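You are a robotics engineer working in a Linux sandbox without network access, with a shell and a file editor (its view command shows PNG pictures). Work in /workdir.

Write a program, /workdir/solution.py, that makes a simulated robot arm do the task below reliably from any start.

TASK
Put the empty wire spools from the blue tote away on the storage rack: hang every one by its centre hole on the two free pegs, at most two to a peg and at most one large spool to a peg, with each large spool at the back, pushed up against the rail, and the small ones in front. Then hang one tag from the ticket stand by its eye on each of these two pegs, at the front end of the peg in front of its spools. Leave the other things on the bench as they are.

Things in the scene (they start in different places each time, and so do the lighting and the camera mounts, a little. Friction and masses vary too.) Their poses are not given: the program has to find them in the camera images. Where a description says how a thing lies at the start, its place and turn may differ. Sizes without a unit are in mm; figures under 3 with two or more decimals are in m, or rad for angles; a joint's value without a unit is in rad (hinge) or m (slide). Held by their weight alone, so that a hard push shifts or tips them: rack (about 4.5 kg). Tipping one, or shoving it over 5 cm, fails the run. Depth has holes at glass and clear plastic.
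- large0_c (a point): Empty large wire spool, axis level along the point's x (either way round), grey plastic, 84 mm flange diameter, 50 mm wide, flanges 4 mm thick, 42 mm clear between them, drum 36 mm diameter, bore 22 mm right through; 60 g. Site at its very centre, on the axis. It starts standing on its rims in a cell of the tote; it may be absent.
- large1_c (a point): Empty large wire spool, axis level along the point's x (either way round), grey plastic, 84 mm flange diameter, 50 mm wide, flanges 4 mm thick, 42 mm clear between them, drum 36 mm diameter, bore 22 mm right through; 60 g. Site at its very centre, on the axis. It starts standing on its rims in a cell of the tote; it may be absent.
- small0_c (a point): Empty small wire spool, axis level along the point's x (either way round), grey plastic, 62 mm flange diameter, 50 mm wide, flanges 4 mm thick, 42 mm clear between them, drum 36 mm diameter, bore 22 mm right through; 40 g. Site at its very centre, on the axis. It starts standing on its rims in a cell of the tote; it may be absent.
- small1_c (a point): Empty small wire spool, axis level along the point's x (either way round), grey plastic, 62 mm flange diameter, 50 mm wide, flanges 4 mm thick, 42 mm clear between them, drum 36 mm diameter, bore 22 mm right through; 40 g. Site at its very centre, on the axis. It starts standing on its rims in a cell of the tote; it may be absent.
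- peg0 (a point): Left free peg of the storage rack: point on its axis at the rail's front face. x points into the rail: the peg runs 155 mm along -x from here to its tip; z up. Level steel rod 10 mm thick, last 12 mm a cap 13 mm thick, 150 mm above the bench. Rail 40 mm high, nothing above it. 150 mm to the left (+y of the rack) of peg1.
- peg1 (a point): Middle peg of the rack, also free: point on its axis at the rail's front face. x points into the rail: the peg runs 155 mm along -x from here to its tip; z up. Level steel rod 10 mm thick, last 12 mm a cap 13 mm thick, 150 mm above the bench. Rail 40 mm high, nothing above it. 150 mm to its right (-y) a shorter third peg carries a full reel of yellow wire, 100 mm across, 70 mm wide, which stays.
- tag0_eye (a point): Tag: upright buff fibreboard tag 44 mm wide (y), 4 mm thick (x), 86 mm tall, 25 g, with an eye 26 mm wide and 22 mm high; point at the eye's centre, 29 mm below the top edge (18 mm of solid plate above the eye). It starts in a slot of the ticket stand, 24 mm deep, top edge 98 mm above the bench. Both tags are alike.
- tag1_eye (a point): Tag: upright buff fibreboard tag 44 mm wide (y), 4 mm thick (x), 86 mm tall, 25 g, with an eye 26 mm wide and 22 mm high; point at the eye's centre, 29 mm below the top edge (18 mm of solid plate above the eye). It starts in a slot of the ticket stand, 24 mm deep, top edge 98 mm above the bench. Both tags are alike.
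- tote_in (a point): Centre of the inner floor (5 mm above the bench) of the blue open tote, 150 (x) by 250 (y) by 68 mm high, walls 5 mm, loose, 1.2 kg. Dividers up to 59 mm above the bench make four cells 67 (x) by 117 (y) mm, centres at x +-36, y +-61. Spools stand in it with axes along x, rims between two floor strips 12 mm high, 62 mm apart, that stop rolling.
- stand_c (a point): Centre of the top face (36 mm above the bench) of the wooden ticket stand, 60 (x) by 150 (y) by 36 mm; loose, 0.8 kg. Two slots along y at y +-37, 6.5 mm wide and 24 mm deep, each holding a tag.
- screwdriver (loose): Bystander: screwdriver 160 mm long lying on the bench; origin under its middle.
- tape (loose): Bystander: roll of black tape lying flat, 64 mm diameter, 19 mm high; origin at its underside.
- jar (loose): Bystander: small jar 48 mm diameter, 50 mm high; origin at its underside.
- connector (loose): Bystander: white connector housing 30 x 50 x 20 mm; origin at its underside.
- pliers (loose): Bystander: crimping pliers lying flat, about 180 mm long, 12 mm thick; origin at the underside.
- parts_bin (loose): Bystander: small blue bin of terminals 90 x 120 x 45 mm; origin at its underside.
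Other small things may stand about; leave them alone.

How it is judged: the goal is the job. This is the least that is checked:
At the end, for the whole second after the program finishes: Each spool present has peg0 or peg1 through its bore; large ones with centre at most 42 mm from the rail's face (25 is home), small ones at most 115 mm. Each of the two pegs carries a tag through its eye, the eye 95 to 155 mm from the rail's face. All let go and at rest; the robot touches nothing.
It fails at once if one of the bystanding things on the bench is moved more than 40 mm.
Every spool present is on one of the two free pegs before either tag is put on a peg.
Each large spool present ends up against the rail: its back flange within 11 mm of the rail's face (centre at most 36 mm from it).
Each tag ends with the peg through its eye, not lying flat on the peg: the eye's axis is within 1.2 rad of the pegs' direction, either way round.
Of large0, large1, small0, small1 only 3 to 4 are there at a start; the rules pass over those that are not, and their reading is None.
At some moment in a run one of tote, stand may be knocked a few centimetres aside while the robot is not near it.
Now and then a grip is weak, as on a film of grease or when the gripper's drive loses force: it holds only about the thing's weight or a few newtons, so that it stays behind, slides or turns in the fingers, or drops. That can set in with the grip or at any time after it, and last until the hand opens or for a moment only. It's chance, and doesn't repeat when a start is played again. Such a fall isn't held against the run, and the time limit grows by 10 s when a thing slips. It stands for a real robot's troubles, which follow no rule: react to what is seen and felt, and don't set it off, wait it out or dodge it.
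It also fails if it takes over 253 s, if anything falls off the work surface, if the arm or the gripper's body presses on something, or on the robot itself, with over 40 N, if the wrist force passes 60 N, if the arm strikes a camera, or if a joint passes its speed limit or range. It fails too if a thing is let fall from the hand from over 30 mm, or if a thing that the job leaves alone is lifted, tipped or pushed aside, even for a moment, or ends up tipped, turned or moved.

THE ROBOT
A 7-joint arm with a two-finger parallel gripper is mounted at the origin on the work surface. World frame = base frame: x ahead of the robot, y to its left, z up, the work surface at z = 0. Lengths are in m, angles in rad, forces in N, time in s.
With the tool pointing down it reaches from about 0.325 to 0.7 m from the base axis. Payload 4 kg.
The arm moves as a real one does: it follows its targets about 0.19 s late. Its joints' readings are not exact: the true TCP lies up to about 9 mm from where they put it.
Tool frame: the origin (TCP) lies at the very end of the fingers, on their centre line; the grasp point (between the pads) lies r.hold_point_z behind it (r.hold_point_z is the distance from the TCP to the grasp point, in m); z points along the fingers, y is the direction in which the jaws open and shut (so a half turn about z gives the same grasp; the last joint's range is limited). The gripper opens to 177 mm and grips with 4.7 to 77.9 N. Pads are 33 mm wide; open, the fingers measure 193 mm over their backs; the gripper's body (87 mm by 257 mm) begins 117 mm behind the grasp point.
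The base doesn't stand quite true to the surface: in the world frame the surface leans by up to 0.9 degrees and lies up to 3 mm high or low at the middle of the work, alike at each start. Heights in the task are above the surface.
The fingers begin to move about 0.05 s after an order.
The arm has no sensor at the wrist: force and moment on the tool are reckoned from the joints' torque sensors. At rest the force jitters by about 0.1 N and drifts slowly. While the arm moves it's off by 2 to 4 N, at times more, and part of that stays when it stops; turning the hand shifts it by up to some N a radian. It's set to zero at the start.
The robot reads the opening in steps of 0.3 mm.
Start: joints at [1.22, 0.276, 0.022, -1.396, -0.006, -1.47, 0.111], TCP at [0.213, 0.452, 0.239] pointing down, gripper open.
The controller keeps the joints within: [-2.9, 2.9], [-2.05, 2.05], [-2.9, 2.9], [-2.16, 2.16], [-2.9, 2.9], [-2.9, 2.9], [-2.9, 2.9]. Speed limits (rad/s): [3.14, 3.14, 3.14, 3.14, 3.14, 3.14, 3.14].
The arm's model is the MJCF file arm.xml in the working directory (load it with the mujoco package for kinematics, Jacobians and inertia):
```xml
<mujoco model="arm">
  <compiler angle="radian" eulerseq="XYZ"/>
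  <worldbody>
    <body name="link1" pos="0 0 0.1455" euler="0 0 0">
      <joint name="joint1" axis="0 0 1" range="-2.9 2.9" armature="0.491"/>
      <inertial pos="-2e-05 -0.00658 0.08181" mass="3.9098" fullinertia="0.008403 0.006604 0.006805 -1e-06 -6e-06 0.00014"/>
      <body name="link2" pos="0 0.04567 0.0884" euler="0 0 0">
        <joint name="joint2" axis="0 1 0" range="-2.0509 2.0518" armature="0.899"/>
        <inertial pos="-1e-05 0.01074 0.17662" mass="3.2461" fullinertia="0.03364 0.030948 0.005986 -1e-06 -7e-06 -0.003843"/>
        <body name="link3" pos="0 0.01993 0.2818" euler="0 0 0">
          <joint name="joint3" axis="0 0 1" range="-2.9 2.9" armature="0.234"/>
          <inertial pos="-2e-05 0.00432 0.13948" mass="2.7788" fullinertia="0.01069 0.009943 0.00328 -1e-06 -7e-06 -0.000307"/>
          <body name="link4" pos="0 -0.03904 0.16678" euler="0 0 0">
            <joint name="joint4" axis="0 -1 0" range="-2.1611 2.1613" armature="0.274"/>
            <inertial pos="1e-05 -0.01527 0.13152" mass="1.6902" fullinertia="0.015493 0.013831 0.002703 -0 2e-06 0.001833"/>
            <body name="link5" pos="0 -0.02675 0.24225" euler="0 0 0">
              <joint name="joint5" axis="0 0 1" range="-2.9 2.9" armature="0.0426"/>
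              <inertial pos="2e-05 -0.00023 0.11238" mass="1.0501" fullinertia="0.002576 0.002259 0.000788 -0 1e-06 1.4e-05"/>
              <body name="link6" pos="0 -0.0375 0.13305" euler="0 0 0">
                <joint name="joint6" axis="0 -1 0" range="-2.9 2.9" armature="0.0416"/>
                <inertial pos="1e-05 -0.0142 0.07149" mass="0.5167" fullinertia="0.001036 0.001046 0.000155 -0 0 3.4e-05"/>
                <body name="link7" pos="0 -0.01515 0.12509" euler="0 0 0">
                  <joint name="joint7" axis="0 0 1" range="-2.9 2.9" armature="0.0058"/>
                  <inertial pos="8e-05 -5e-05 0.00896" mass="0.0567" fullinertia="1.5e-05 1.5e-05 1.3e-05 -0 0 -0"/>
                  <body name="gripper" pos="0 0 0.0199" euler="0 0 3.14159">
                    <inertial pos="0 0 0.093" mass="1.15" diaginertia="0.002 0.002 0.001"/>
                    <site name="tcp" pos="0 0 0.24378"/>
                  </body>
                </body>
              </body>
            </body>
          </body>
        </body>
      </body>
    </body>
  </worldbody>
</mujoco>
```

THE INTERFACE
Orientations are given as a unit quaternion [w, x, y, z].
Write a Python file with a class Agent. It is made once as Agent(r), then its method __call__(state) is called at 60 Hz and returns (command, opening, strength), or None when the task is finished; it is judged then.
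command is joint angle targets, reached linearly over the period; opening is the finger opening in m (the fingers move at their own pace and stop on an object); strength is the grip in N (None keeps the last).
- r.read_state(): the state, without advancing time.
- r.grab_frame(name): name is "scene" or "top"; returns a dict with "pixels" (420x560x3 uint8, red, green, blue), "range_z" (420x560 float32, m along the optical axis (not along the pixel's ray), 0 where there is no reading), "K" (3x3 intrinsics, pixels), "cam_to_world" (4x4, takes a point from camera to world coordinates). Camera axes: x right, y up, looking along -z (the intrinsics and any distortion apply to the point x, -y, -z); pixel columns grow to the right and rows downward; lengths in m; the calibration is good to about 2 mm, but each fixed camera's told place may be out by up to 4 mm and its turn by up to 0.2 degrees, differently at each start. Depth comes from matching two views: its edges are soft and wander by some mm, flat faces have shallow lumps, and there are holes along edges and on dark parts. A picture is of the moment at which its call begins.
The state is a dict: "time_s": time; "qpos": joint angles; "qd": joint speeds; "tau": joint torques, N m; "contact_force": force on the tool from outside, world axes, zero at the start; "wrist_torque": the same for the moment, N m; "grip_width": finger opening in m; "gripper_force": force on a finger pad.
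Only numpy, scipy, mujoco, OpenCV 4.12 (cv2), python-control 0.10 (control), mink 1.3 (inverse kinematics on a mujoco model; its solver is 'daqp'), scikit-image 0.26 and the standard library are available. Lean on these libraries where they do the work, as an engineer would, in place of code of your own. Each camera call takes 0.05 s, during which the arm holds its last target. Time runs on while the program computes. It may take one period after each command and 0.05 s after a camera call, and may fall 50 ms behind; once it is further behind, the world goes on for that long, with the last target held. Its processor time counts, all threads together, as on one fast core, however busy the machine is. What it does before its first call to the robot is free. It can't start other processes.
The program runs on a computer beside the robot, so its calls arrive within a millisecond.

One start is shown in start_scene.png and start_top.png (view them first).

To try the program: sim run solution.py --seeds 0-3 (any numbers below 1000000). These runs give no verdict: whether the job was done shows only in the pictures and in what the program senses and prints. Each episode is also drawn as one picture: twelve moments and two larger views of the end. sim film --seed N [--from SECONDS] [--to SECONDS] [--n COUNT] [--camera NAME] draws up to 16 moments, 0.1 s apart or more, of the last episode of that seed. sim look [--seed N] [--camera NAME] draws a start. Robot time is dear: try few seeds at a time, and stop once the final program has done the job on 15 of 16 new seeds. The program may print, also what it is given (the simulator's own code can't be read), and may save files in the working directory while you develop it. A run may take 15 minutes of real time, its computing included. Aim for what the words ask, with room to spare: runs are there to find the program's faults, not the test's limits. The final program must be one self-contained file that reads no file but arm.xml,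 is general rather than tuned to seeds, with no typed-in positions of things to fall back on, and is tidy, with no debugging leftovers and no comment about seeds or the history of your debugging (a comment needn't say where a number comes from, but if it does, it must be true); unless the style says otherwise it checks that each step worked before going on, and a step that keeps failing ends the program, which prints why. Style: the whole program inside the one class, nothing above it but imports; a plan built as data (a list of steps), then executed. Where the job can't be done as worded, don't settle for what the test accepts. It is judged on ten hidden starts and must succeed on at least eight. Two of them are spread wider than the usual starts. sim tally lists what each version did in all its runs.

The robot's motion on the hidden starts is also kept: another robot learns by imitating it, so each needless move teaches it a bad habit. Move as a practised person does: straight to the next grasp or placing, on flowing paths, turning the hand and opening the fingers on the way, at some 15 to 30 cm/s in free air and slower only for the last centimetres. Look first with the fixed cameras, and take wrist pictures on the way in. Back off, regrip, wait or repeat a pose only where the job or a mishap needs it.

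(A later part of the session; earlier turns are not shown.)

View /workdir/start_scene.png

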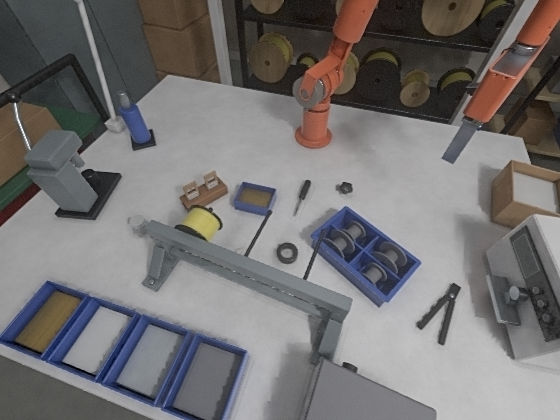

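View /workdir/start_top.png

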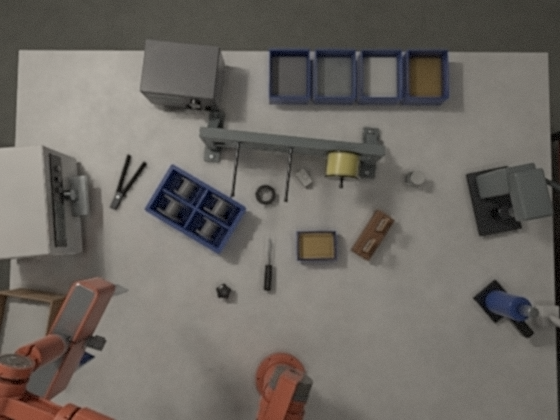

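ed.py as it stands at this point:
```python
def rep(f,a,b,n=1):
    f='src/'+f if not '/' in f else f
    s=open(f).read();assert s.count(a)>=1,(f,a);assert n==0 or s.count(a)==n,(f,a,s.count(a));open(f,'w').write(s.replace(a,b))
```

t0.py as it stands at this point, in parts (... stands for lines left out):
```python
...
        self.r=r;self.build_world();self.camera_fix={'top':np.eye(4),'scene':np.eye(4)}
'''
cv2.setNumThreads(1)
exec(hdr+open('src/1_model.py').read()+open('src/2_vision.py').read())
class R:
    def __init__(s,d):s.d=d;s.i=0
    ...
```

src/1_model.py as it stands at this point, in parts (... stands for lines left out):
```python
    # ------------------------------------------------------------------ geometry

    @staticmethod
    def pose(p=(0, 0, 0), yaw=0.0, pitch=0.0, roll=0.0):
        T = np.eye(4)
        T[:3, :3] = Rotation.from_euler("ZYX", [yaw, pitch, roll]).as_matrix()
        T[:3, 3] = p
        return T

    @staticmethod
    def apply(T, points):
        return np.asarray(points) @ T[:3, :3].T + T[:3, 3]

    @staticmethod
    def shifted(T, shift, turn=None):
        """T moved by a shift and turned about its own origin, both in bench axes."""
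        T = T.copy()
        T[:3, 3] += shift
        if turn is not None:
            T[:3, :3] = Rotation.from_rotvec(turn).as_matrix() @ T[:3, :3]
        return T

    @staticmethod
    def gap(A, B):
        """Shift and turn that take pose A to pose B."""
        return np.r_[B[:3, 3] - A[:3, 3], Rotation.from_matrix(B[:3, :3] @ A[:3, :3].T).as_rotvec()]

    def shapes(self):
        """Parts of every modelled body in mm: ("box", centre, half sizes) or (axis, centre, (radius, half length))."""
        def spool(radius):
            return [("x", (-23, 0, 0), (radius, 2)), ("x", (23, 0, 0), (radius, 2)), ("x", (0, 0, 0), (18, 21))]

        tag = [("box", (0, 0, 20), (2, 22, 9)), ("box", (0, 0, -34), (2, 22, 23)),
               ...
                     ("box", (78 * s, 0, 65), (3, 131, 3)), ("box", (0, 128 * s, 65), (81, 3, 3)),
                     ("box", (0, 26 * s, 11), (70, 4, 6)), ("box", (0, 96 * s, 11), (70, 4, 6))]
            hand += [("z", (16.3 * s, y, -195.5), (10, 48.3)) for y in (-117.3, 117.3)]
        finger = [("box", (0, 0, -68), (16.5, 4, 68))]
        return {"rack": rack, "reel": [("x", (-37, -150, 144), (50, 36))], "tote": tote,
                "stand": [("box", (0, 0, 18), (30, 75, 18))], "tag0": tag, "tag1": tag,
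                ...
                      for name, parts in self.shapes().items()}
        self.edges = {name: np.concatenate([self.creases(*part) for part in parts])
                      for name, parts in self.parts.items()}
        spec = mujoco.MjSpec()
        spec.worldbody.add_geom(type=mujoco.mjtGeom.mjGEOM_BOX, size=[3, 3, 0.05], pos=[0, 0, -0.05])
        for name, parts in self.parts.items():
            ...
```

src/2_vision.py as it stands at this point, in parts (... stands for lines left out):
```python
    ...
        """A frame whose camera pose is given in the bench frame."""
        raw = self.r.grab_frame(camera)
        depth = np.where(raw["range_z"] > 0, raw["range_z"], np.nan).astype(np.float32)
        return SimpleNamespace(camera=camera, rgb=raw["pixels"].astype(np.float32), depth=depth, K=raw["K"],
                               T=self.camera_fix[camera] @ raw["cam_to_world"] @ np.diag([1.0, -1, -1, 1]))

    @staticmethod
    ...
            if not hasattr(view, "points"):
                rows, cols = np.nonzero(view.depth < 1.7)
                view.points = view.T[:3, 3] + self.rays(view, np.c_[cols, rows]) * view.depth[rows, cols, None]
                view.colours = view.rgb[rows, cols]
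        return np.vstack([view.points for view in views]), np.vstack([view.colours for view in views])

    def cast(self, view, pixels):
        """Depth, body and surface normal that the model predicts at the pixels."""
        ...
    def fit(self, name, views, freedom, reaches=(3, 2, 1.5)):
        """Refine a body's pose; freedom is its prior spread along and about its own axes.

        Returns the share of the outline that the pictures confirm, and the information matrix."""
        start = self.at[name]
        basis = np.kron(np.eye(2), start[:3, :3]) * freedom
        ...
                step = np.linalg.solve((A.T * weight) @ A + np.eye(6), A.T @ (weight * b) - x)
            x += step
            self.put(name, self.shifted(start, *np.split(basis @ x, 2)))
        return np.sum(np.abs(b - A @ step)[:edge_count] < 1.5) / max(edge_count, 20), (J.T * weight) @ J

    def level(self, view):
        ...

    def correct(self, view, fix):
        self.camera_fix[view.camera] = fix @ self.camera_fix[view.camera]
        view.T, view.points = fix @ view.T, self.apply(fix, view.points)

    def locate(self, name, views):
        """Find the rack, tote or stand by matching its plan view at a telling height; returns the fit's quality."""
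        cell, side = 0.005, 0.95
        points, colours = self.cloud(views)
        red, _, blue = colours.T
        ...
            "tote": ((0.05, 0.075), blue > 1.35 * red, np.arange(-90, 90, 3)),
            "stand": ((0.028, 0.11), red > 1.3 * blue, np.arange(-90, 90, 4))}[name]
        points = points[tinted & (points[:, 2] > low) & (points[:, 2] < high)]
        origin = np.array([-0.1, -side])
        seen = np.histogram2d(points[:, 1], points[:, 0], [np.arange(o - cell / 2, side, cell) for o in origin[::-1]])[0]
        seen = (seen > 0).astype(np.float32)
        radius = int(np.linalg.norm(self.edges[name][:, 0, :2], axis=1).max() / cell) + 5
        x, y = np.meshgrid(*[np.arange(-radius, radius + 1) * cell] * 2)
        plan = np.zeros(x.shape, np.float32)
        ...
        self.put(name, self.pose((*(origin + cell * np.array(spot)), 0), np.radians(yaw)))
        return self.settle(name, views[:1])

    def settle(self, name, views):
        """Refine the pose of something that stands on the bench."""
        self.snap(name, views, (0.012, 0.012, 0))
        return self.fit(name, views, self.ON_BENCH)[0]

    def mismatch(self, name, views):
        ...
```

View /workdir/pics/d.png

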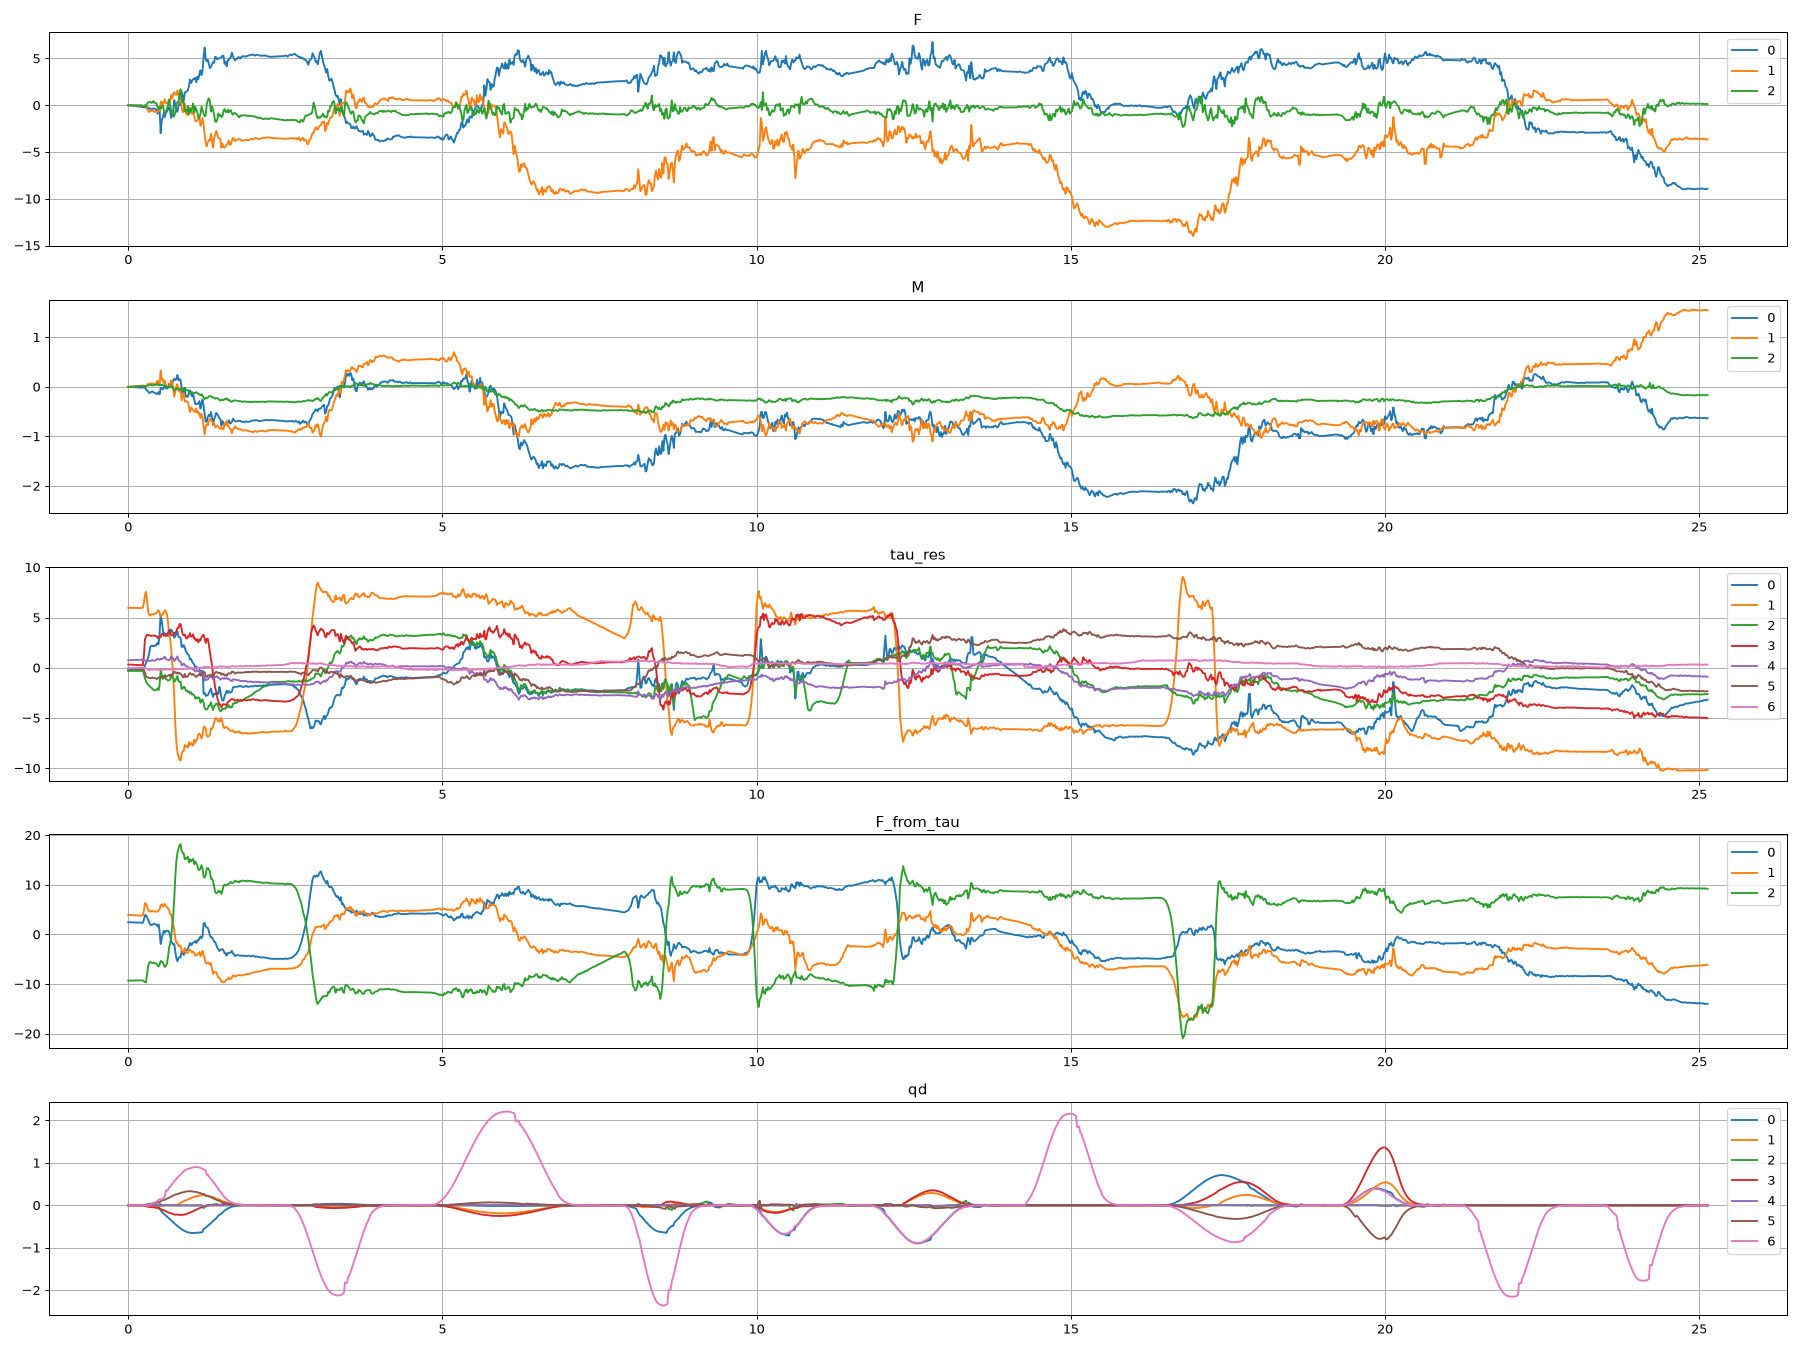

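```bash
cd /workdir; python - <<'E'
from ed import rep
f='1_model.py'
rep(f,'-195.5','195.5',0);rep(f,'(0, 0, -68), (16.5','(0, 0, 68), (16.5');rep(f,'-148)','148)');rep(f,'-140)','140)');rep(f,'-315)','315)')
rep(f,'''        """Parts of every modelled body in mm: ("box", centre, half sizes) or (axis, centre, (radius, half length))."""''','''        """Parts of every modelled body in mm: ("box", centre, half sizes) or (axis, centre, (radius, half length)).

        The rack's origin is on the bench below the root of peg1. The hand's is the TCP, with z up the fingers."""''')
open('src/1_model.py','a').write('''    @staticmethod
    def distance(parts, poses, points):
        """Distance of each point from a shape (negative inside), for one pose or a stack of them."""
        local = ((points - poses[..., None, :3, 3]) @ poses[..., :3, :3]).astype(np.float32)
        local, nearest = np.moveaxis(local, -1, 0).copy(), np.inf
        for kind, centre, size in parts:
            x, y, z = (np.abs(local[i] - float(centre[i])) for i in range(3))
            size = size.tolist()
            if kind == "box":
                beyond = np.array([x - size[0], y - size[1], z - size[2]])
            else:
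                x, z = (z, x) if kind == "x" else (x, z)
                beyond = np.array([np.sqrt(x * x + y * y) - size[0], z - size[1]])
            nearest = np.minimum(nearest, np.sqrt((beyond.clip(0) ** 2).sum(0)) + beyond.max(0).clip(None, 0))
        return nearest

''')
E
cat > src/0_head.py <<'E'
from collections import Counter, deque
from itertools import product
from types import SimpleNamespace

import cv2
import mink
import mujoco
import numpy as np
from scipy.spatial.transform import Rotation


class Agent:
    """Hangs the spools from the tote on the two free pegs, then a tag in front of them on each peg.

    Poses are 4x4 matrices in the bench frame: the scene camera's world, levelled so that the bench is z = 0.
    Known shapes, the hand's among them, are fitted to colour edges and depth. Seeing the hand and its target
    in the same picture cancels the errors of the camera mount and of the joint readings.
    Actions are generators that yield once per control period.
    """

    class Mishap(Exception):
        """A step did not work; its arguments are the thing concerned and the reason."""

    SPOOLS = ("large0", "large1", "small0", "small1")
    TAGS = ("tag0", "tag1")
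    RADIUS = {"large": 0.042, "small": 0.031}
    SEAT = {"large": 0.025, "small": 0.078, "tag": 0.131}   # distance from the rail at which each kind is hung
    PEG_Y = (0.15, 0.0)                                     # of peg0 and peg1, in the rack's frame
    PEG_HEIGHT, PEG_LENGTH = 0.15, 0.155
    PLAY = 0.006                                            # a hanging bore or eye is this far below the peg's axis
    ON_BENCH = np.array([0.01, 0.01, 0, 0, 0, 0.1])         # freedom of a thing that stands on a level surface

    PERIOD = 1 / 60
    BLEND = 30                                              # periods over which a path's corners are rounded
    FAST, BRISK, SLOW, CREEP, TURN_RATE = 0.27, 0.15, 0.055, 0.014, 1.5
    GRIP = 30.0
    ATTEMPTS = 6

    def __init__(self, r):
        cv2.setNumThreads(1)
        self.r = r
        self.build_world()
        self.build_arm()
        self.camera_fix = {"scene": np.eye(4), "top": np.eye(4)}
        self.holder = {}            # where each thing is: "tote", "stand", "hand", "rack", "loose" or "lost"
        self.peg = {}
        self.held = self.in_hand = None
        self.state = r.read_state()
        self.target = self.state["qpos"].copy()
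        self.opening, self.strength = self.state["grip_width"], self.GRIP
        self.job = self.execute()

    def __call__(self, state):
        self.state = state
        self.forces.append(state["contact_force"])
        if next(self.job, "finished") == "finished":
            return None
        self.advance()
        return self.target, self.opening, self.strength

    # ------------------------------------------------------------------ the plan

    def make_plan(self):
        """Steps as (action, thing). peg1 is filled first, from the cells nearest peg0, to keep the hand's way free."""
        peg0 = self.apply(self.at["rack"], (-self.PEG_LENGTH / 2, self.PEG_Y[0], 0))
        spools = sorted((name for name in self.SPOOLS if name in self.holder),
                        key=lambda name: np.linalg.norm(self.at[name][:3, 3] - peg0))
        tags = sorted(self.TAGS, key=lambda name: np.linalg.norm(self.at[name][:3, 3] - peg0))
        for kind in self.SEAT:
            self.peg.update(zip((name for name in spools + tags if name[:-1] == kind), (1, 0)))
        spools.sort(key=lambda name: (-self.peg[name], self.SEAT[name[:-1]]))
        plan = [step for name in spools for step in self.steps_for(name)]
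        plan += [(self.confirm, name) for name in spools]
        plan += [step for name in tags for step in self.steps_for(name)]
        return plan + [(self.stand_clear, None)] + [(self.confirm, name) for name in spools + tags]

    def steps_for(self, name):
        return [(self.pick, name), (self.thread, name), (self.release, name), (self.confirm, name)]

    def execute(self):
        try:
            self.survey()
        except self.Mishap as mishap:
            print("Cannot start: {}: {}".format(*mishap.args))
            return
        plan, failures = self.make_plan(), Counter()
        while plan:
            action, name = plan[0]
            try:
                yield from action(name) or ()
                plan.pop(0)
            except self.Mishap as mishap:
                reason = "{}: {}".format(*mishap.args)
                failures[name] += 1
                if failures[name] >= self.ATTEMPTS:
                    print(f"Giving up after {self.ATTEMPTS} attempts: {reason}")
                    return
                print(f"{self.state['time_s']:.1f} s: {reason}; trying again")
                while plan and plan[0][1] == name:
                    plan.pop(0)
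                plan = [(self.recover, name)] + self.steps_for(name) + (plan or [(self.stand_clear, None)])
        print("All spools and both tags are seen hanging on their pegs.")

E
cat > src/3_motion.py <<'E'
    # ------------------------------------------------------------------ arm model and its calibration

    def build_arm(self):
        self.arm = mujoco.MjModel.from_xml_path("arm.xml")
        self.probe = mink.Configuration(self.arm)
        self.solver = mink.Configuration(self.arm)
        self.tool_task = mink.FrameTask("tcp", "site", position_cost=1.0, orientation_cost=0.3)
        self.elbow_task = mink.PostureTask(self.arm, cost=[0, 0, 0.02, 0, 0, 0, 0])
        self.elbow_task.set_target(np.zeros(7))
        self.limits = [mink.ConfigurationLimit(self.arm, min_distance_from_limits=0.04)]
        self.flip = self.pose(roll=np.pi)
        # Shift and turn of the base in the bench frame, then the offsets of the seven joint readings.
        self.error, self.applied_error = np.zeros(13), np.zeros(13)
        self.error_covariance = np.diag([0.004] * 3 + [0.003] * 10) ** 2
        self.route, self.forces = deque(), deque(maxlen=12)
        self.window = np.hanning(self.BLEND + 2)[1:-1]

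    def hand_pose(self, joints=None, error=None):
        joints = self.state["qpos"] if joints is None else joints
        error = self.error if error is None else error
        self.probe.update(joints + error[6:])
        tool = self.probe.get_transform_frame_to_world("tcp", "site").as_matrix()
        return self.shifted(self.camera_fix["scene"], error[:3], error[3:6]) @ tool @ self.flip

    def joints_for(self, T, start, iterations):
        error = self.applied_error
        base = self.shifted(self.camera_fix["scene"], error[:3], error[3:6])
        self.tool_task.set_target(mink.SE3.from_matrix(np.linalg.inv(base) @ T @ self.flip))
        self.solver.update(start + error[6:])
        for _ in range(iterations):
            step = mink.solve_ik(self.solver, [self.tool_task, self.elbow_task], 1.0, "daqp", 1e-4, limits=self.limits)
            self.solver.integrate_inplace(step, min(1.0, 0.5 / (np.abs(step).max() + 1e-9)))
        return self.solver.q - error[6:]

    def reachable(self, T):
        bearing = np.arctan2(T[1, 3], T[0, 3])
        wrist = np.clip(bearing - self.coordinates(T)[3], -2.8, 2.8)
        joints = self.joints_for(T, np.array([bearing, 0.4, 0, -1.6, 0, -1.2, wrist]), 10)
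        miss = self.gap(self.hand_pose(joints, self.applied_error), T)
        return np.linalg.norm(miss) < 0.002 and abs(joints[4]) < 2.0 and joints[5] < -0.25

    def look(self):
        """Take a scene picture and use the hand in it to refine the arm's calibration (a Kalman update)."""
        self.state = self.r.read_state()
        self.view = self.picture("scene")
        expected, opening = self.hand_pose(), self.state["grip_width"]
        self.put_hand(expected, opening)
        self.fit("hand", [self.view], [0.01] * 3 + [0.001] * 3, (4,))
        self.put_hand(self.at["hand"], opening)
        if self.fit("hand", [self.view], [0.005] * 3 + [0.01] * 3, (2, 1.5)) > 0.55:
            housing = self.pose(self.parts["hand"][0][1])
            J = np.column_stack([self.gap(expected @ housing, self.hand_pose(error=self.error + step) @ housing)
                                 for step in 1e-5 * np.eye(13)]) / 1e-5
            P = self.error_covariance + np.diag([0.0007] * 3 + [0] * 10) ** 2
            gain = P @ J.T @ np.linalg.inv(J @ P @ J.T + np.diag([0.0007] * 3 + [0.007] * 3) ** 2)
            self.error = self.error + gain @ self.gap(expected @ housing, self.at["hand"] @ housing)
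            self.error_covariance = P - gain @ J @ P
        self.put_hand(self.hand_pose(), opening)

    # ------------------------------------------------------------------ motion

    @staticmethod
    def coordinates(T):
        return np.r_[T[:3, 3], Rotation.from_matrix(T[:3, :3]).as_euler("ZYX")]

    def advance(self):
        """Move a lead point along the route; the arm follows its moving average, which rounds the corners."""
        remaining = self.PERIOD
        while self.route and remaining > 0:
            goal, speed = self.route[0]
            step = goal - self.lead
            needed = max(np.linalg.norm(step[:3]) / speed, np.linalg.norm(step[3:]) / self.TURN_RATE, 1e-9)
            self.lead = self.lead + step * min(1, remaining / needed)
            if needed <= remaining:
                self.route.popleft()
            remaining -= needed
        self.trail.append(self.lead)
        point = np.average(self.trail, 0, self.window)
        self.applied_error += 0.15 * (self.error - self.applied_error)
        step = self.joints_for(self.pose(point[:3], *point[3:]), self.target, 2) - self.target
        self.target = self.target + step * min(1, 2.4 * self.PERIOD / (np.abs(step).max() + 1e-9))

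    def halt(self):
        """Drop the route and hold the hand where it is."""
        self.route.clear()
        self.lead = self.coordinates(self.hand_pose())
        self.trail = deque([self.lead] * self.BLEND, maxlen=self.BLEND)

    def go(self, T, speed):
        self.route.append((self.coordinates(T), speed))

    def follow(self, settle=None, against=None, limit=5.0):
        """Run until the route is used up or, given a settling time, until the hand has arrived.

        Stops and returns True if the force against a direction of travel rises by more than the limit."""
        baseline = np.mean(self.forces, 0)
        periods = 0 if settle is None else self.BLEND + round(settle / self.PERIOD)
        while self.route or periods > 0:
            periods -= not self.route
            yield
            if self.held and self.state["grip_width"] < self.held_width - 0.008:
                name, self.held = self.held, None
                self.holder[name] = "lost"
                self.route.clear()
                raise self.Mishap(name, "slipped out of the fingers")
            force = np.mean(list(self.forces)[-3:], 0) - baseline
            if against is not None and -force @ against > limit:
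                self.halt()
                return True
        return False

    def wait(self, seconds):
        for _ in range(round(seconds / self.PERIOD)):
            yield

    def obstacles(self, without=()):
        names = [name for name in ("rack", "reel", "tote", "stand") + self.SPOOLS + self.TAGS
                 if name not in without and name != self.held and self.at[name] is not None]
        return np.vstack([self.clutter] + [self.apply(self.at[name], self.sparse[name]) for name in names])

    def clearance(self, poses, points, load=None):
        """For each hand pose, the least distance of the hand and of a load (name, pose in hand) from the points."""
        poses = np.array(poses)
        bodies = [([("box", (0, 0, 0.1955), np.array([0.027, 0.129, 0.049]))] + self.parts["fittings"], poses, 0.2, 0.22),
                  ([("box", (0, side * (self.opening / 2 + 0.004), 0.068), np.array([0.0165, 0.004, 0.068]))
                    for side in (-1, 1)], poses, 0.06, 0.11)]
        if load:
            bodies.append((self.parts[load[0]], poses @ load[1], 0, 0.09))
        least = np.full(len(poses), 0.03)
        for parts, frames, height, extent in bodies:
            centres = frames[:, :3, 3] + height * frames[:, :3, 2]
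            near = points[np.all((points > centres.min(0) - extent) & (points < centres.max(0) + extent), 1)]
            least = np.minimum(least, self.distance(parts, frames, near).min(1, initial=1))
        return least

    def travel(self, T, margin=0.018):
        """Queue the shortest way to a pose that keeps clear: straight, or bent upward or away from the rack."""
        start, goal = self.route[-1][0] if self.route else self.lead, self.coordinates(T)
        points, load = self.obstacles(), self.held and (self.held, self.in_hand)
        ways = [[start, goal]]
        for up, back in list(product((0, 0.025, 0.05, 0.09, 0.15), (0, 0.03, 0.06, 0.11)))[1:]:
            bend = np.r_[(0, 0, up) - back * self.at["rack"][:3, 0], 0, 0, 0]
            ways += [[start, start + share * (goal - start) + bend, goal] for share in (0, 0.3, 0.7, 1)]
            ways.append([start, start + bend, goal + bend, goal])
        ways.sort(key=lambda way: np.linalg.norm(np.diff(way, axis=0)[:, :3], axis=1).sum())
        best = (-np.inf, None)
        for way in ways:
            run = np.r_[0, np.cumsum(np.linalg.norm(np.diff(way, axis=0) * (1, 1, 1, 0.1, 0.2, 0.2), axis=1))]
            marks = np.linspace(0, run[-1], int(run[-1] / 0.02) + 3)
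            samples = np.column_stack([np.interp(marks, run, column) for column in np.transpose(way)])
            poses = np.tile(np.eye(4), (len(marks), 1, 1))
            poses[:, :3, :3], poses[:, :3, 3] = Rotation.from_euler("ZYX", samples[:, 3:]).as_matrix(), samples[:, :3]
            room = self.clearance(poses, points, load)
            wanted = np.minimum(margin, np.minimum(room[0] + 0.1 * marks, room[-1] + 0.1 * marks[::-1]) - 0.004)
            best = max(best, ((room - wanted).min(), way), key=lambda entry: entry[0])
            if best[0] >= 0:
                break
        self.route.extend((point, self.FAST) for point in best[1][1:])

E
cat > src/4_task.py <<'E'
    # ------------------------------------------------------------------ finding things

    def survey(self):
        """Find everything before moving, and bring the top camera into line with the scene camera."""
        views = scene, top = [self.picture(camera) for camera in ("scene", "top")]
        for view in views:
            self.level(view)
        self.put_hand(self.hand_pose(), self.state["grip_width"])
        self.quality = {name: self.locate(name, views) for name in ("rack", "tote", "stand")}
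        for name, quality in self.quality.items():
            if quality < 0.35:
                raise self.Mishap(name, "not found")
        self.put("reel", self.at["rack"])
        self.register(top)
        self.find_spools(views)
        for name, y in zip(self.TAGS, (-0.037, 0.037)):
            self.put(name, self.at["stand"] @ self.pose((0, y, 0.069)))
            self.holder[name] = "stand"
        self.first_views, self.view = views, scene
        self.clutter = self.thin(self.unexplained(views, 0.012)[0], 0.012)
        self.halt()

    def register(self, top):
        """Shift, turn and scale the top view so that it agrees with the scene view on the tote and the stand."""
        pairs = []
        for name in ("tote", "stand"):
            T = self.at[name]
            self.settle(name, [top])
            pairs.append((complex(*T[:2, 3]), complex(*self.at[name][:2, 3])))
            self.put(name, T)
        (a, a_top), (b, b_top) = pairs
        ratio, foot = (b - a) / (b_top - a_top), complex(*top.T[:2, 3])
        shift = a - ratio * (a_top - foot) - foot * ratio / abs(ratio)
        self.focal_fix["top"] = 1 / abs(ratio)
        top.K[0, 0] /= abs(ratio)
        self.correct(top, self.pose((shift.real, shift.imag, 0), np.angle(ratio)))

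    def find_spools(self, views):
        """Try both sizes in every cell of the tote and keep what explains the depth readings."""
        trials = []
        for cell in product((-0.036, 0.036), (-0.061, 0.061)):
            for kind, radius in self.RADIUS.items():
                name = kind + "0"
                self.put(name, self.at["tote"] @ self.pose((*cell, 0.005 + radius)))
                self.settle(name, views, 0.008)
                trials.append((self.mismatch(name, views), cell, kind, self.at[name]))
                self.put(name, None)
        filled = set()
        for mismatch, cell, kind, T in sorted(trials, key=lambda trial: trial[0]):
            free = [name for name in self.SPOOLS if name[:-1] == kind and name not in self.holder]
            if mismatch < 0 and free and cell not in filled:
                filled.add(cell)
                self.put(free[0], T)
                self.holder[free[0]] = "tote"
        if len(filled) < 3:
            raise self.Mishap("tote", f"only {len(filled)} spools seen in it")

    @staticmethod
    def thin(points, spacing):
        return points[np.unique(np.round(points / spacing) @ (1, 1e3, 1e6), return_index=True)[1]]

    def unexplained(self, views, height):
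        """Points and colours above a height that belong neither to the robot nor to a modelled body."""
        points, colours = self.cloud(views)
        keep = np.concatenate([view.firm for view in views]) & (points[:, 2] > height) & (points[:, 0] > -0.1)
        keep &= np.hypot(*points.T[:2]) < 0.95
        points, colours = points[keep], colours[keep]
        keep = np.ones(len(points), bool)
        self.probe.update(self.state["qpos"])
        joints = self.probe.data.xpos
        for a, b in zip(joints[:-1], joints[1:]):
            share = np.clip((points - a) @ (b - a) / np.sum((b - a) ** 2), 0, 1)
            keep &= np.linalg.norm(points - a - share[:, None] * (b - a), axis=1) > 0.13
        for name, T in self.at.items():
            if T is not None:
                near = keep & (np.linalg.norm(points - T[:3, 3], axis=1) < 0.35)
                keep[near] = self.distance(self.parts[name], T, points[near]) > (0.02 if T[2, 3] > 0.17 else 0.009)
        return points[keep], colours[keep]

    def track(self, name):
        """Update a thing's pose from the latest picture, following its tote or stand if that has been knocked."""
        holder, views = self.holder[name], [self.view]
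        if holder not in ("tote", "stand"):
            return
        before = self.at[holder]
        if self.fit(holder, views, self.ON_BENCH, (2, 1.5)) < 0.8 * self.quality[holder]:
            self.locate(holder, views, near=before)
        moved = self.at[holder] @ np.linalg.inv(before)
        knocked = np.linalg.norm(self.gap(before, self.at[holder]) * (1, 1, 1, 0, 0, 0.1)) > 0.004
        contents = [thing for thing in self.holder if self.holder[thing] == holder]
        for thing in contents:
            self.put(thing, moved @ self.at[thing])
        if holder == "tote" and knocked:
            views = views + [self.picture("top")]
            for thing in contents:
                self.settle(thing, views)
        if holder == "tote":
            self.fit(name, views[:1], 0.2 * self.ON_BENCH, (2, 1.5))

    def measure_grip(self, name):
        """Update the held thing's pose in the hand from the latest picture."""
        hand = self.at["hand"]
        self.put(name, hand @ self.in_hand)
        quality = self.fit(name, [self.view], [0.001, 0.002, 0.004, 0, 0.1, 0.01])
        self.in_hand = np.linalg.inv(hand) @ self.at[name]
        return quality

    def on_peg(self, name, distance, drop=0.0):
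        """Pose of a thing whose centre is at a distance from the rail, in line with its peg."""
        return self.at["rack"] @ self.pose((-distance, self.PEG_Y[self.peg[name]], self.PEG_HEIGHT - drop))

    # ------------------------------------------------------------------ actions

    def grasps(self, name):
        """Ways to take a thing: (cost, hand pose, the thing's pose in the hand, width)."""
        T = self.at[name]
        for turn in (0, np.pi):
            if name in self.TAGS:
                in_hand = self.pose((0, 0, 0.008))
                yield 0, T @ self.pose(yaw=turn) @ np.linalg.inv(in_hand), in_hand, 0.044
            else:
                for roll, depth in product((0, -0.15, 0.15, -0.3, 0.3, -0.45, 0.45), (0.013, 0.007)):
                    in_hand = self.pose((0, 0, depth))
                    yield 3 * abs(roll) - 100 * depth, T @ self.pose(yaw=turn, roll=roll) @ np.linalg.inv(in_hand), in_hand, 0.036

    def choose_grasp(self, name):
        """The reachable grasp with the least turning among those that leave the hand room."""
        points = self.obstacles(without=(name,))
        points = points[np.linalg.norm(points[:, :2] - self.at[name][:2, 3], axis=1) < 0.35]
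        options = []
        for cost, hand, in_hand, width in self.grasps(name):
            yaw = self.coordinates(hand)[3]
            options.append((cost + 0.5 * (abs(yaw - self.lead[3]) + abs(yaw)), hand, in_hand, width))
        best = (np.inf,)
        for cost, hand, in_hand, width in sorted(options, key=lambda option: option[0]):
            if cost >= best[0]:
                break
            self.opening = width + 0.02
            approach = [hand @ self.pose((0, 0, rise)) for rise in (0, 0.03, 0.06, 0.09)]
            cost += 1000 * max(0, 0.01 - self.clearance(approach, points[points[:, 2] > 0.1]).min())
            cost += 1000 * max(0, 0.003 - self.clearance(approach, points).min())
            if cost < best[0] and self.reachable(hand):
                best = (cost, hand, in_hand, width)
        if best[0] > 14:
            raise self.Mishap(name, "no room to grasp it")
        self.opening = best[3] + 0.02
        return best[1:]

    def pick(self, name):
        if self.held:
            return
        self.track(name)
        grasp, in_hand, width = self.choose_grasp(name)
        relative = np.linalg.inv(self.at[name]) @ grasp
        above = max(0.104 - grasp[2, 3], 0.05) / grasp[2, 2]
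        self.travel(grasp @ self.pose((0, 0, above + 0.028)))
        self.go(grasp @ self.pose((0, 0, above)), self.SLOW)
        yield from self.follow()
        self.look()
        self.track(name)
        grasp = self.at[name] @ relative
        self.go(grasp @ self.pose((0, 0, above - 0.003)), self.SLOW)
        self.go(grasp @ self.pose((0, 0, 0.03)), self.SLOW)
        self.go(grasp, 1.5 * self.SLOW)
        if (yield from self.follow(0.15, -grasp[:3, 2], 6.0)):
            self.go(grasp @ self.pose((0, 0, above)), self.BRISK)
            raise self.Mishap(name, "the fingers met something on the way in")
        yield from self.close(name, width)
        self.held, self.held_width, self.holder[name] = name, self.state["grip_width"], "hand"
        self.in_hand = self.shifted(in_hand, self.apply(np.linalg.inv(self.hand_pose()), grasp[:3, 3]) * (1, 0, 1))
        self.go(self.shifted(grasp, (0, 0, 0.05 if name in self.TAGS else 0.085)), self.BRISK)

    def close(self, name, width):
        self.opening = 0.0
        widths = deque(maxlen=6)
        for _ in self.wait(1.5):
            yield
            widths.append(self.state["grip_width"])
            if len(widths) == 6 and np.ptp(widths) < 0.0004 and widths[-1] < width + 0.015:
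                break
        if abs(widths[-1] - width) > 0.004:
            raise self.Mishap(name, f"the fingers closed to {1000 * widths[-1]:.0f} mm")

    def thread(self, name):
        """Carry the thing to its peg's tip, line it up by sight and slide it to its seat."""
        def hand_at(distance, drop=0.0):
            return self.on_peg(name, distance, drop) @ np.linalg.inv(self.in_hand)

        kind, inward = name[:-1], self.at["rack"][:3, 0]
        tip, seat = self.PEG_LENGTH + (0.002 if kind == "tag" else 0.025), self.SEAT[kind]
        self.travel(hand_at(tip + 0.042))
        self.go(hand_at(tip + 0.016), self.SLOW)
        yield from self.follow()
        self.look()
        self.measure_grip(name)
        self.go(hand_at(tip + 0.012), self.SLOW)
        self.go(hand_at(tip - 0.016), 0.7 * self.SLOW)
        if kind != "tag":
            self.go(hand_at(tip - 0.066), 2 * self.SLOW)
        self.go(hand_at(seat + 0.004 * (kind == "large"), self.PLAY - 0.002), self.SLOW if kind == "tag" else 2 * self.SLOW)
        if (yield from self.follow(None if kind == "large" else 0.1, inward, 6.0)):
            self.go(hand_at(tip + 0.02), self.SLOW)
            raise self.Mishap(name, "caught on the peg")
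        if kind == "large":
            self.go(hand_at(seat - 0.005, self.PLAY - 0.002), self.CREEP)
            yield from self.follow(0.1, inward, 4.0)
        self.look()
        self.measure_grip(name)

    def release(self, name):
        self.held, self.holder[name] = None, "rack"
        self.opening = self.held_width + 0.02
        yield from self.wait(0.25)
        self.look()
        self.go(self.hand_pose() @ self.pose((0, 0, 0.07)), self.BRISK)

    def confirm(self, name):
        """Check in the latest picture that a thing hangs at its seat."""
        self.put(name, self.on_peg(name, self.SEAT[name[:-1]], self.PLAY))
        self.fit(name, [self.view], [0.005, 0.002, 0.001, 0.05, 0.05, 0.05])

    def recover(self, name):
        yield from self.follow(0.5)
        self.look()
        self.picture("top")
        if not self.held and self.holder[name] == "lost":
            raise SystemExit

    def stand_clear(self, _):
        yield from self.follow(0.3)
        self.look()
E
python - <<'E'
from ed import rep
f='2_vision.py'
rep('0_head.py','''        self.holder = {} ''','''        self.focal_fix = {"scene": 1.0, "top": 1.0}
        self.holder = {} ''')
rep(f,'''depth=depth, K=raw["K"],''','''depth=depth,
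                               K=raw["K"] * (self.focal_fix[camera], 1, 1),''')
rep(f,"view.colours = view.rgb[rows, cols]","""view.colours = view.rgb[rows, cols]
                jump = cv2.morphologyEx(np.nan_to_num(view.depth), cv2.MORPH_GRADIENT, np.ones((3, 3), np.uint8))
                view.firm = jump[rows, cols] < 0.03""")
rep(f,"        view.T, view.points = fix @ view.T, self.apply(fix, view.points)","        view.T = fix @ view.T\n        del view.points")
rep(f,", (J.T * weight) @ J","");rep(f,", and the information matrix","")
rep(f,"def settle(self, name, views):","def settle(self, name, views, span=0.012):");rep(f,"(0.012, 0.012, 0)","(span, span, 0)");rep(f,"self.ON_BENCH)[0]","self.ON_BENCH, (2.5, 2, 1.5))")
rep(f,"def locate(self, name, views):","def locate(self, name, views, near=None):")
rep(f,"cell, side = 0.005, 0.95","cell, origin, end = 0.005, np.array([0, -0.8]), np.array([0.9, 0.8])")
rep(f,'''        origin = np.array([-0.1, -side])
        seen = np.histogram2d(points[:, 1], points[:, 0], [np.arange(o - cell / 2, side, cell) for o in origin[::-1]])[0]
        seen = (seen > 0).astype(np.float32)
''','''        if near is not None:
            origin, end = near[:2, 3] - 0.22, near[:2, 3] + 0.22
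            yaws = np.degrees(self.coordinates(near)[3]) + np.arange(-30, 31, 3)
        bins = [np.arange(origin[i] - cell / 2, end[i], cell) for i in (1, 0)]
        seen = (np.histogram2d(points[:, 1], points[:, 0], bins)[0] > 0).astype(np.float32)
''')
rep('1_model.py',"        spec = mujoco.MjSpec()","        self.sparse = {name: self.thin(edges[:, 0], 0.01) for name, edges in self.edges.items()}\n        spec = mujoco.MjSpec()")
E
cat > dbg.txt <<'E'

import os, pickle, time
Base=Agent
class Agent(Base):
    def __init__(s,r):
        np.set_printoptions(precision=1,suppress=True,linewidth=200)
        s.dir='runs/r_%d'%time.time_ns(); os.makedirs(s.dir); print('DIR',s.dir); s.log=[]; s.n=0; s.txt=open(s.dir+'/txt','w',buffering=1); s.lf=open(s.dir+'/log','wb',buffering=0)
        Base.__init__(s,r)
    def p(s,*a): print('%.2f'%s.state['time_s'],*a,file=s.txt)
    def __call__(s,st):
        s.new=[]; t=time.process_time()
        try: o=Base.__call__(s,st)
        except SystemExit: o=None
        t=time.process_time()-t
        if t>.06: s.p('cpu',round(t,3))
        for v in s.new:
            pickle.dump(dict(camera=v.camera,rgb=v.rgb.astype(np.uint8),depth=v.depth,K=v.K,T=v.T,at=dict(s.at),st=s.state,holder=dict(s.holder),error=s.error),open(s.dir+'/%02d.pkl'%s.n,'wb')); s.p('pic',s.n,v.camera); s.n+=1
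        s.lf.write(np.r_[st['time_s'],s.coordinates(s.hand_pose()),st['contact_force'],st['grip_width'],st['gripper_force'],st['qpos'],s.target].tobytes())
        return o
    def picture(s,c,*a):
        v=Base.picture(s,c,*a); s.new.append(v); return v
    def look(s):
        s.state=s.r.read_state(); a=s.hand_pose(); Base.look(s); s.p('look',s.gap(a,s.hand_pose())*1000)
    def track(s,n):
        a=s.at[n]; o=Base.track(s,n); s.p('track',n,s.gap(a,s.at[n])*1000); return o
    def measure_grip(s,n,*k):
        a=s.in_hand; q=Base.measure_grip(s,n,*k); s.p('grip',n,q,s.coordinates(a)*1000,'->',s.gap(a,s.in_hand)*1000,'peg',s.coordinates(np.linalg.inv(s.on_peg(n,0))@s.at[n])*1000); return q
    def confirm(s,n):
        try: Base.confirm(s,n)
        finally:
            if s.at[n] is not None: s.p('confirm',n,s.coordinates(np.linalg.inv(s.on_peg(n,0))@s.at[n])*1000,'q %.2f'%s.lq)
    def fit(s,*a,**k):
        s.lq=Base.fit(s,*a,**k); return s.lq
    def halt(s):
        s.p('halt'); Base.halt(s)
E
cat > go.sh <<'E'
#!/bin/bash
cd /workdir; cat src/*.py > solution.py; cat solution.py dbg.txt $2 > dev.py
sim run dev.py --seeds $1 > /tmp/o; grep -v DIR /tmp/o
awk '/^seed/{s=$2; sub(":","",s)} /^ *DIR/{system("rm -rf runs/"s"; mv "$2" runs/"s)}' /tmp/o
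E
chmod +x go.sh; ./go.sh 0-1; cat runs/0/txt
```

```text
seed 0: ran (59.28 s, 0.84 s of it while the program computed)
  peaks (forces smoothed over 0.04 s; joint_speed as a share of its limit): {'wrist_N': 7.92, 'joint_speed': 0.2}
  printed:
    All spools and both tags are seen hanging on their pegs.
seed 1: ran (65.31 s, 1.09 s of it while the program computed)
  peaks (forces smoothed over 0.04 s; joint_speed as a share of its limit): {'wrist_N': 13.94, 'joint_speed': 0.56}
  printed:
    49.8 s: tag1: caught on the peg; trying again
    52.6 s: tag1: caught on the peg; trying again
    55.4 s: tag1: caught on the peg; trying again
    58.3 s: tag1: caught on the peg; trying again
    61.2 s: tag1: caught on the peg; trying again
    Giving up after 6 attempts: tag1: caught on the peg
seed 0 drawn, picture: /workdir/pics/film_20_0.png
seed 1 drawn, picture: /workdir/pics/film_20_1.png
2 run
0.00 halt
0.00 track large1 [-0.  -0.2  0.   0.   0.   4.8]
0.00 cpu 0.936
0.00 pic 0 scene
0.00 pic 1 top
2.86 look [ 0.6 -5.2  8.6  0.8 -1.4 -3.8]
2.86 track large1 [-0.2  0.1  0.   0.   0.  -1.6]
2.86 pic 2 scene
7.12 look [-1.8  0.8 -0.6  0.4  1.3 -2.5]
7.12 grip large1 0.7878787878787878 [ 1.2  0.  12.7  0.   0.   0. ] -> [-1.9 -1.7  0.2 -0.   0.7 -0.6] peg [-221.8    4.1    0.7   -2.5    1.2    0. ]
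7.12 pic 3 scene
10.11 halt
10.11 look [-0.6 -0.6 -0.1 -0.6  0.3 -0.6]
10.11 grip large1 0.9333333333333333 [-0.7 -1.7 12.9 -0.6  0.7 -0. ] -> [ 0.6 -1.1 -2.9  0.  14.9  2.1] peg [-25.7  -2.1  -7.4   3.   21.9  -1.9]
10.11 pic 4 scene
10.41 look [-0.2 -0.2  0.  -0.3  0.2 -0. ]
10.41 confirm large1 [-24.7  -1.   -7.2  22.8  24.2   0.6] q 0.90
10.41 track small1 [-0.1 -0.3  0.   0.   0.   5.1]
10.41 pic 5 scene
12.82 look [ 0.7  0.5  0.5  0.4  0.1 -0.3]
12.82 track small1 [0.  0.1 0.  0.  0.  1.2]
12.82 pic 6 scene
17.18 look [-0.2  0.3 -0.4 -0.3  0.7  0.5]
17.18 grip small1 0.8793103448275862 [-0.   0.  12.9  0.   0.   0. ] -> [ -1.8  -2.3  -1.9   0.  108.9  -9.4] peg [-221.4    2.3   -1.7   -5.8  109.    -3. ]
17.18 pic 7 scene
19.49 look [-0.3 -0.2 -0.1 -0.2  0.9 -0. ]
19.49 grip small1 0.8571428571428571 [ -1.8  -2.3  11.   -9.4 108.9  -0.5] -> [  1.4  -0.5  -0.2  -0.2 -87.4   5.5] peg [-78.2  -0.7  -4.3   5.4 -85.3  -0.7]
19.49 pic 8 scene
19.79 look [-0.2 -0.  -0.1 -0.1  0.8 -0. ]
19.79 confirm small1 [-76.3  -0.5  -7.2   3.   15.7  -0.9] q 0.75
19.79 track large0 [ 0.3 -0.3 -0.   0.   0.   6.1]
19.79 pic 9 scene
22.46 look [ 0.2  0.2  0.8  1.  -0.2  0. ]
22.46 track large0 [-0.3 -0.2  0.   0.   0.   1. ]
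22.46 pic 10 scene
26.56 look [-0.   0.  -0.3  0.  -0.  -0.1]
26.56 grip large0 0.8194444444444444 [ 1.1  0.  12.8  0.   0.   0. ] -> [-1.3 -0.2 -0.7 -0.  33.5  0.6] peg [-218.3    7.3    0.3    5.9   34.7    1.3]
26.56 pic 11 scene
29.41 halt
29.41 look [ 0.2  0.5  0.2 -0.2 -0.3  0.1]
29.41 grip large0 0.8064516129032258 [-0.3 -0.2 12.1  0.6 33.5  0. ] -> [-0.3 -1.1  0.  -0.1  4.8 -1.9] peg [-26.6  -0.9  -4.1  -1.6   8.3  -1.3]
29.41 pic 12 scene
29.71 look [ 0.   0.2  0.2 -0.1  0.1  0.2]
29.71 confirm large0 [-26.5   0.2  -6.8  12.4  18.1   2.6] q 0.88
29.71 track small0 [ 0.1  0.3  0.   0.   0.  11.1]
29.71 cpu 0.074
29.71 pic 13 scene
32.11 look [ 0.1 -0.5  0.   0.2  0.3 -0. ]
32.11 track small0 [-0.3 -0.2  0.   0.   0.   1.3]
32.11 pic 14 scene
36.36 look [-0.1 -0.2 -0.2  0.   0.2 -0. ]
36.36 grip small0 0.9333333333333333 [ 0.1  0.  12.9  0.   0.   0. ] -> [-0.2 -0.6 -2.2 -0.  86.9 -1.9] peg [-220.2    4.1   -2.8    3.4   89.2   -1.5]
36.36 pic 15 scene
38.62 look [-0.1  0.1 -0.1  0.   0.1  0.1]
38.62 grip small0 0.7083333333333334 [-0.1 -0.6 10.7 -1.9 86.9 -0.1] -> [  1.7  -1.1   0.8  -0.1 -61.9   0.5] peg [-77.8  -1.1  -3.2   0.8 -61.   -0.3]
38.62 pic 16 scene
38.92 look [ 0.  -0.   0.1  0.   0.2  0.1]
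38.92 confirm small0 [-77.2  -0.3  -6.6 -57.9  -5.4  -0.1] q 0.83
38.92 confirm large1 [-25.9  -0.2  -6.9  -0.   21.7   3.4] q 0.93
38.92 confirm small1 [-76.8   0.4  -6.6 -29.6  78.7  -4.2] q 0.83
38.92 confirm large0 [-26.1   0.6  -6.5   0.6  17.2  -4.1] q 0.90
38.92 confirm small0 [-77.2  -0.3  -6.6 -57.4  -6.3  -0.1] q 0.83
38.92 track tag1 [-0.2 -0.1  0.   0.   0.  -8.2]
38.92 cpu 0.063
38.92 pic 17 scene
41.83 look [-0.6 -1.   1.1 -1.8  0.4  0. ]
41.83 track tag1 [ 0.8 -0.5  0.   0.   0.  17.2]
41.83 pic 18 scene
45.59 look [ 0.2  0.3 -0.5 -0.1 -0.2  0.1]
45.59 grip tag1 0.918918918918919 [-0.   0.   7.9  0.   0.   0. ] -> [-0.5 -0.2  2.2 -0.   4.2 -5.1] peg [-195.6   -6.1    3.2  -22.4    2.9    2. ]
45.59 pic 19 scene
47.26 look [ 0.  -0.1 -0.4 -0.1  0.3 -0.1]
47.26 grip tag1 0.8333333333333334 [-0.5 -0.2 10.2 -5.1  4.2 -0. ] -> [ 0.4 -2.2 -1.3  0.   5.6 -0.5] peg [-131.1   -2.4   -5.5   -0.5    6.1   -0.4]
47.26 pic 20 scene
47.56 look [ 0.  -0.1 -0.  -0.1  0.3 -0.1]
47.56 confirm tag1 [-132.5    1.4   -6.2    8.3   86.9  -42. ] q 1.00
47.56 track tag0 [-0.7  1.   0.   0.   0.  -4.4]
47.56 pic 21 scene
50.11 look [-0.4 -0.1  0.6 -1.   0.4 -0.1]
50.11 track tag0 [ 0.3 -0.5  0.   0.   0.   3.7]
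50.11 pic 22 scene
54.62 look [ 0.2  0.1 -0.   0.   0.1 -0.1]
54.62 grip tag0 1.0 [-0.1  0.   7.9  0.   0.   0. ] -> [-1.1  0.6  1.3  0.  25.6  0.4] peg [-196.8   -6.5    3.5  -12.6   22.6    4.1]
54.62 pic 23 scene
56.31 look [ 0.2  0.5 -0.2  0.2  0.1  0.1]
56.31 grip tag0 0.8 [-1.1  0.6  9.2  0.4 25.6  0. ] -> [ 0.2 -0.7  0.5  0.  48.3  0.8] peg [-131.    -0.4   -3.5    1.    48.3   -0.3]
56.31 pic 24 scene
56.61 look [-0.   0.3 -0.2  0.3  0.2  0. ]
56.61 confirm tag0 [-131.7   -0.6   -6.   -30.6   66.   -11.1] q 0.89
56.61 pic 25 scene
57.92 look [-0.3 -0.6  0.3  0.   0.1 -0. ]
57.92 confirm large1 [-25.8  -0.1  -6.2   1.   19.9   3.6] q 0.93
57.92 confirm small1 [-79.5   0.2  -6.3  -4.2  17.4  -3.6] q 0.85
57.92 confirm large0 [-25.9   0.5  -6.4   0.2  20.5  -4.3] q 0.80
57.92 confirm small0 [-77.3  -0.6  -7.1 -59.1  -2.1  -1.7] q 0.88
57.92 confirm tag1 [-131.7   -0.3   -6.    -7.    46.3  -25.4] q 0.93
57.92 confirm tag0 [-130.9   -0.6   -6.1  -21.4   53.9  -18.8] q 0.89
57.92 cpu 0.07
57.92 pic 26 scene
```

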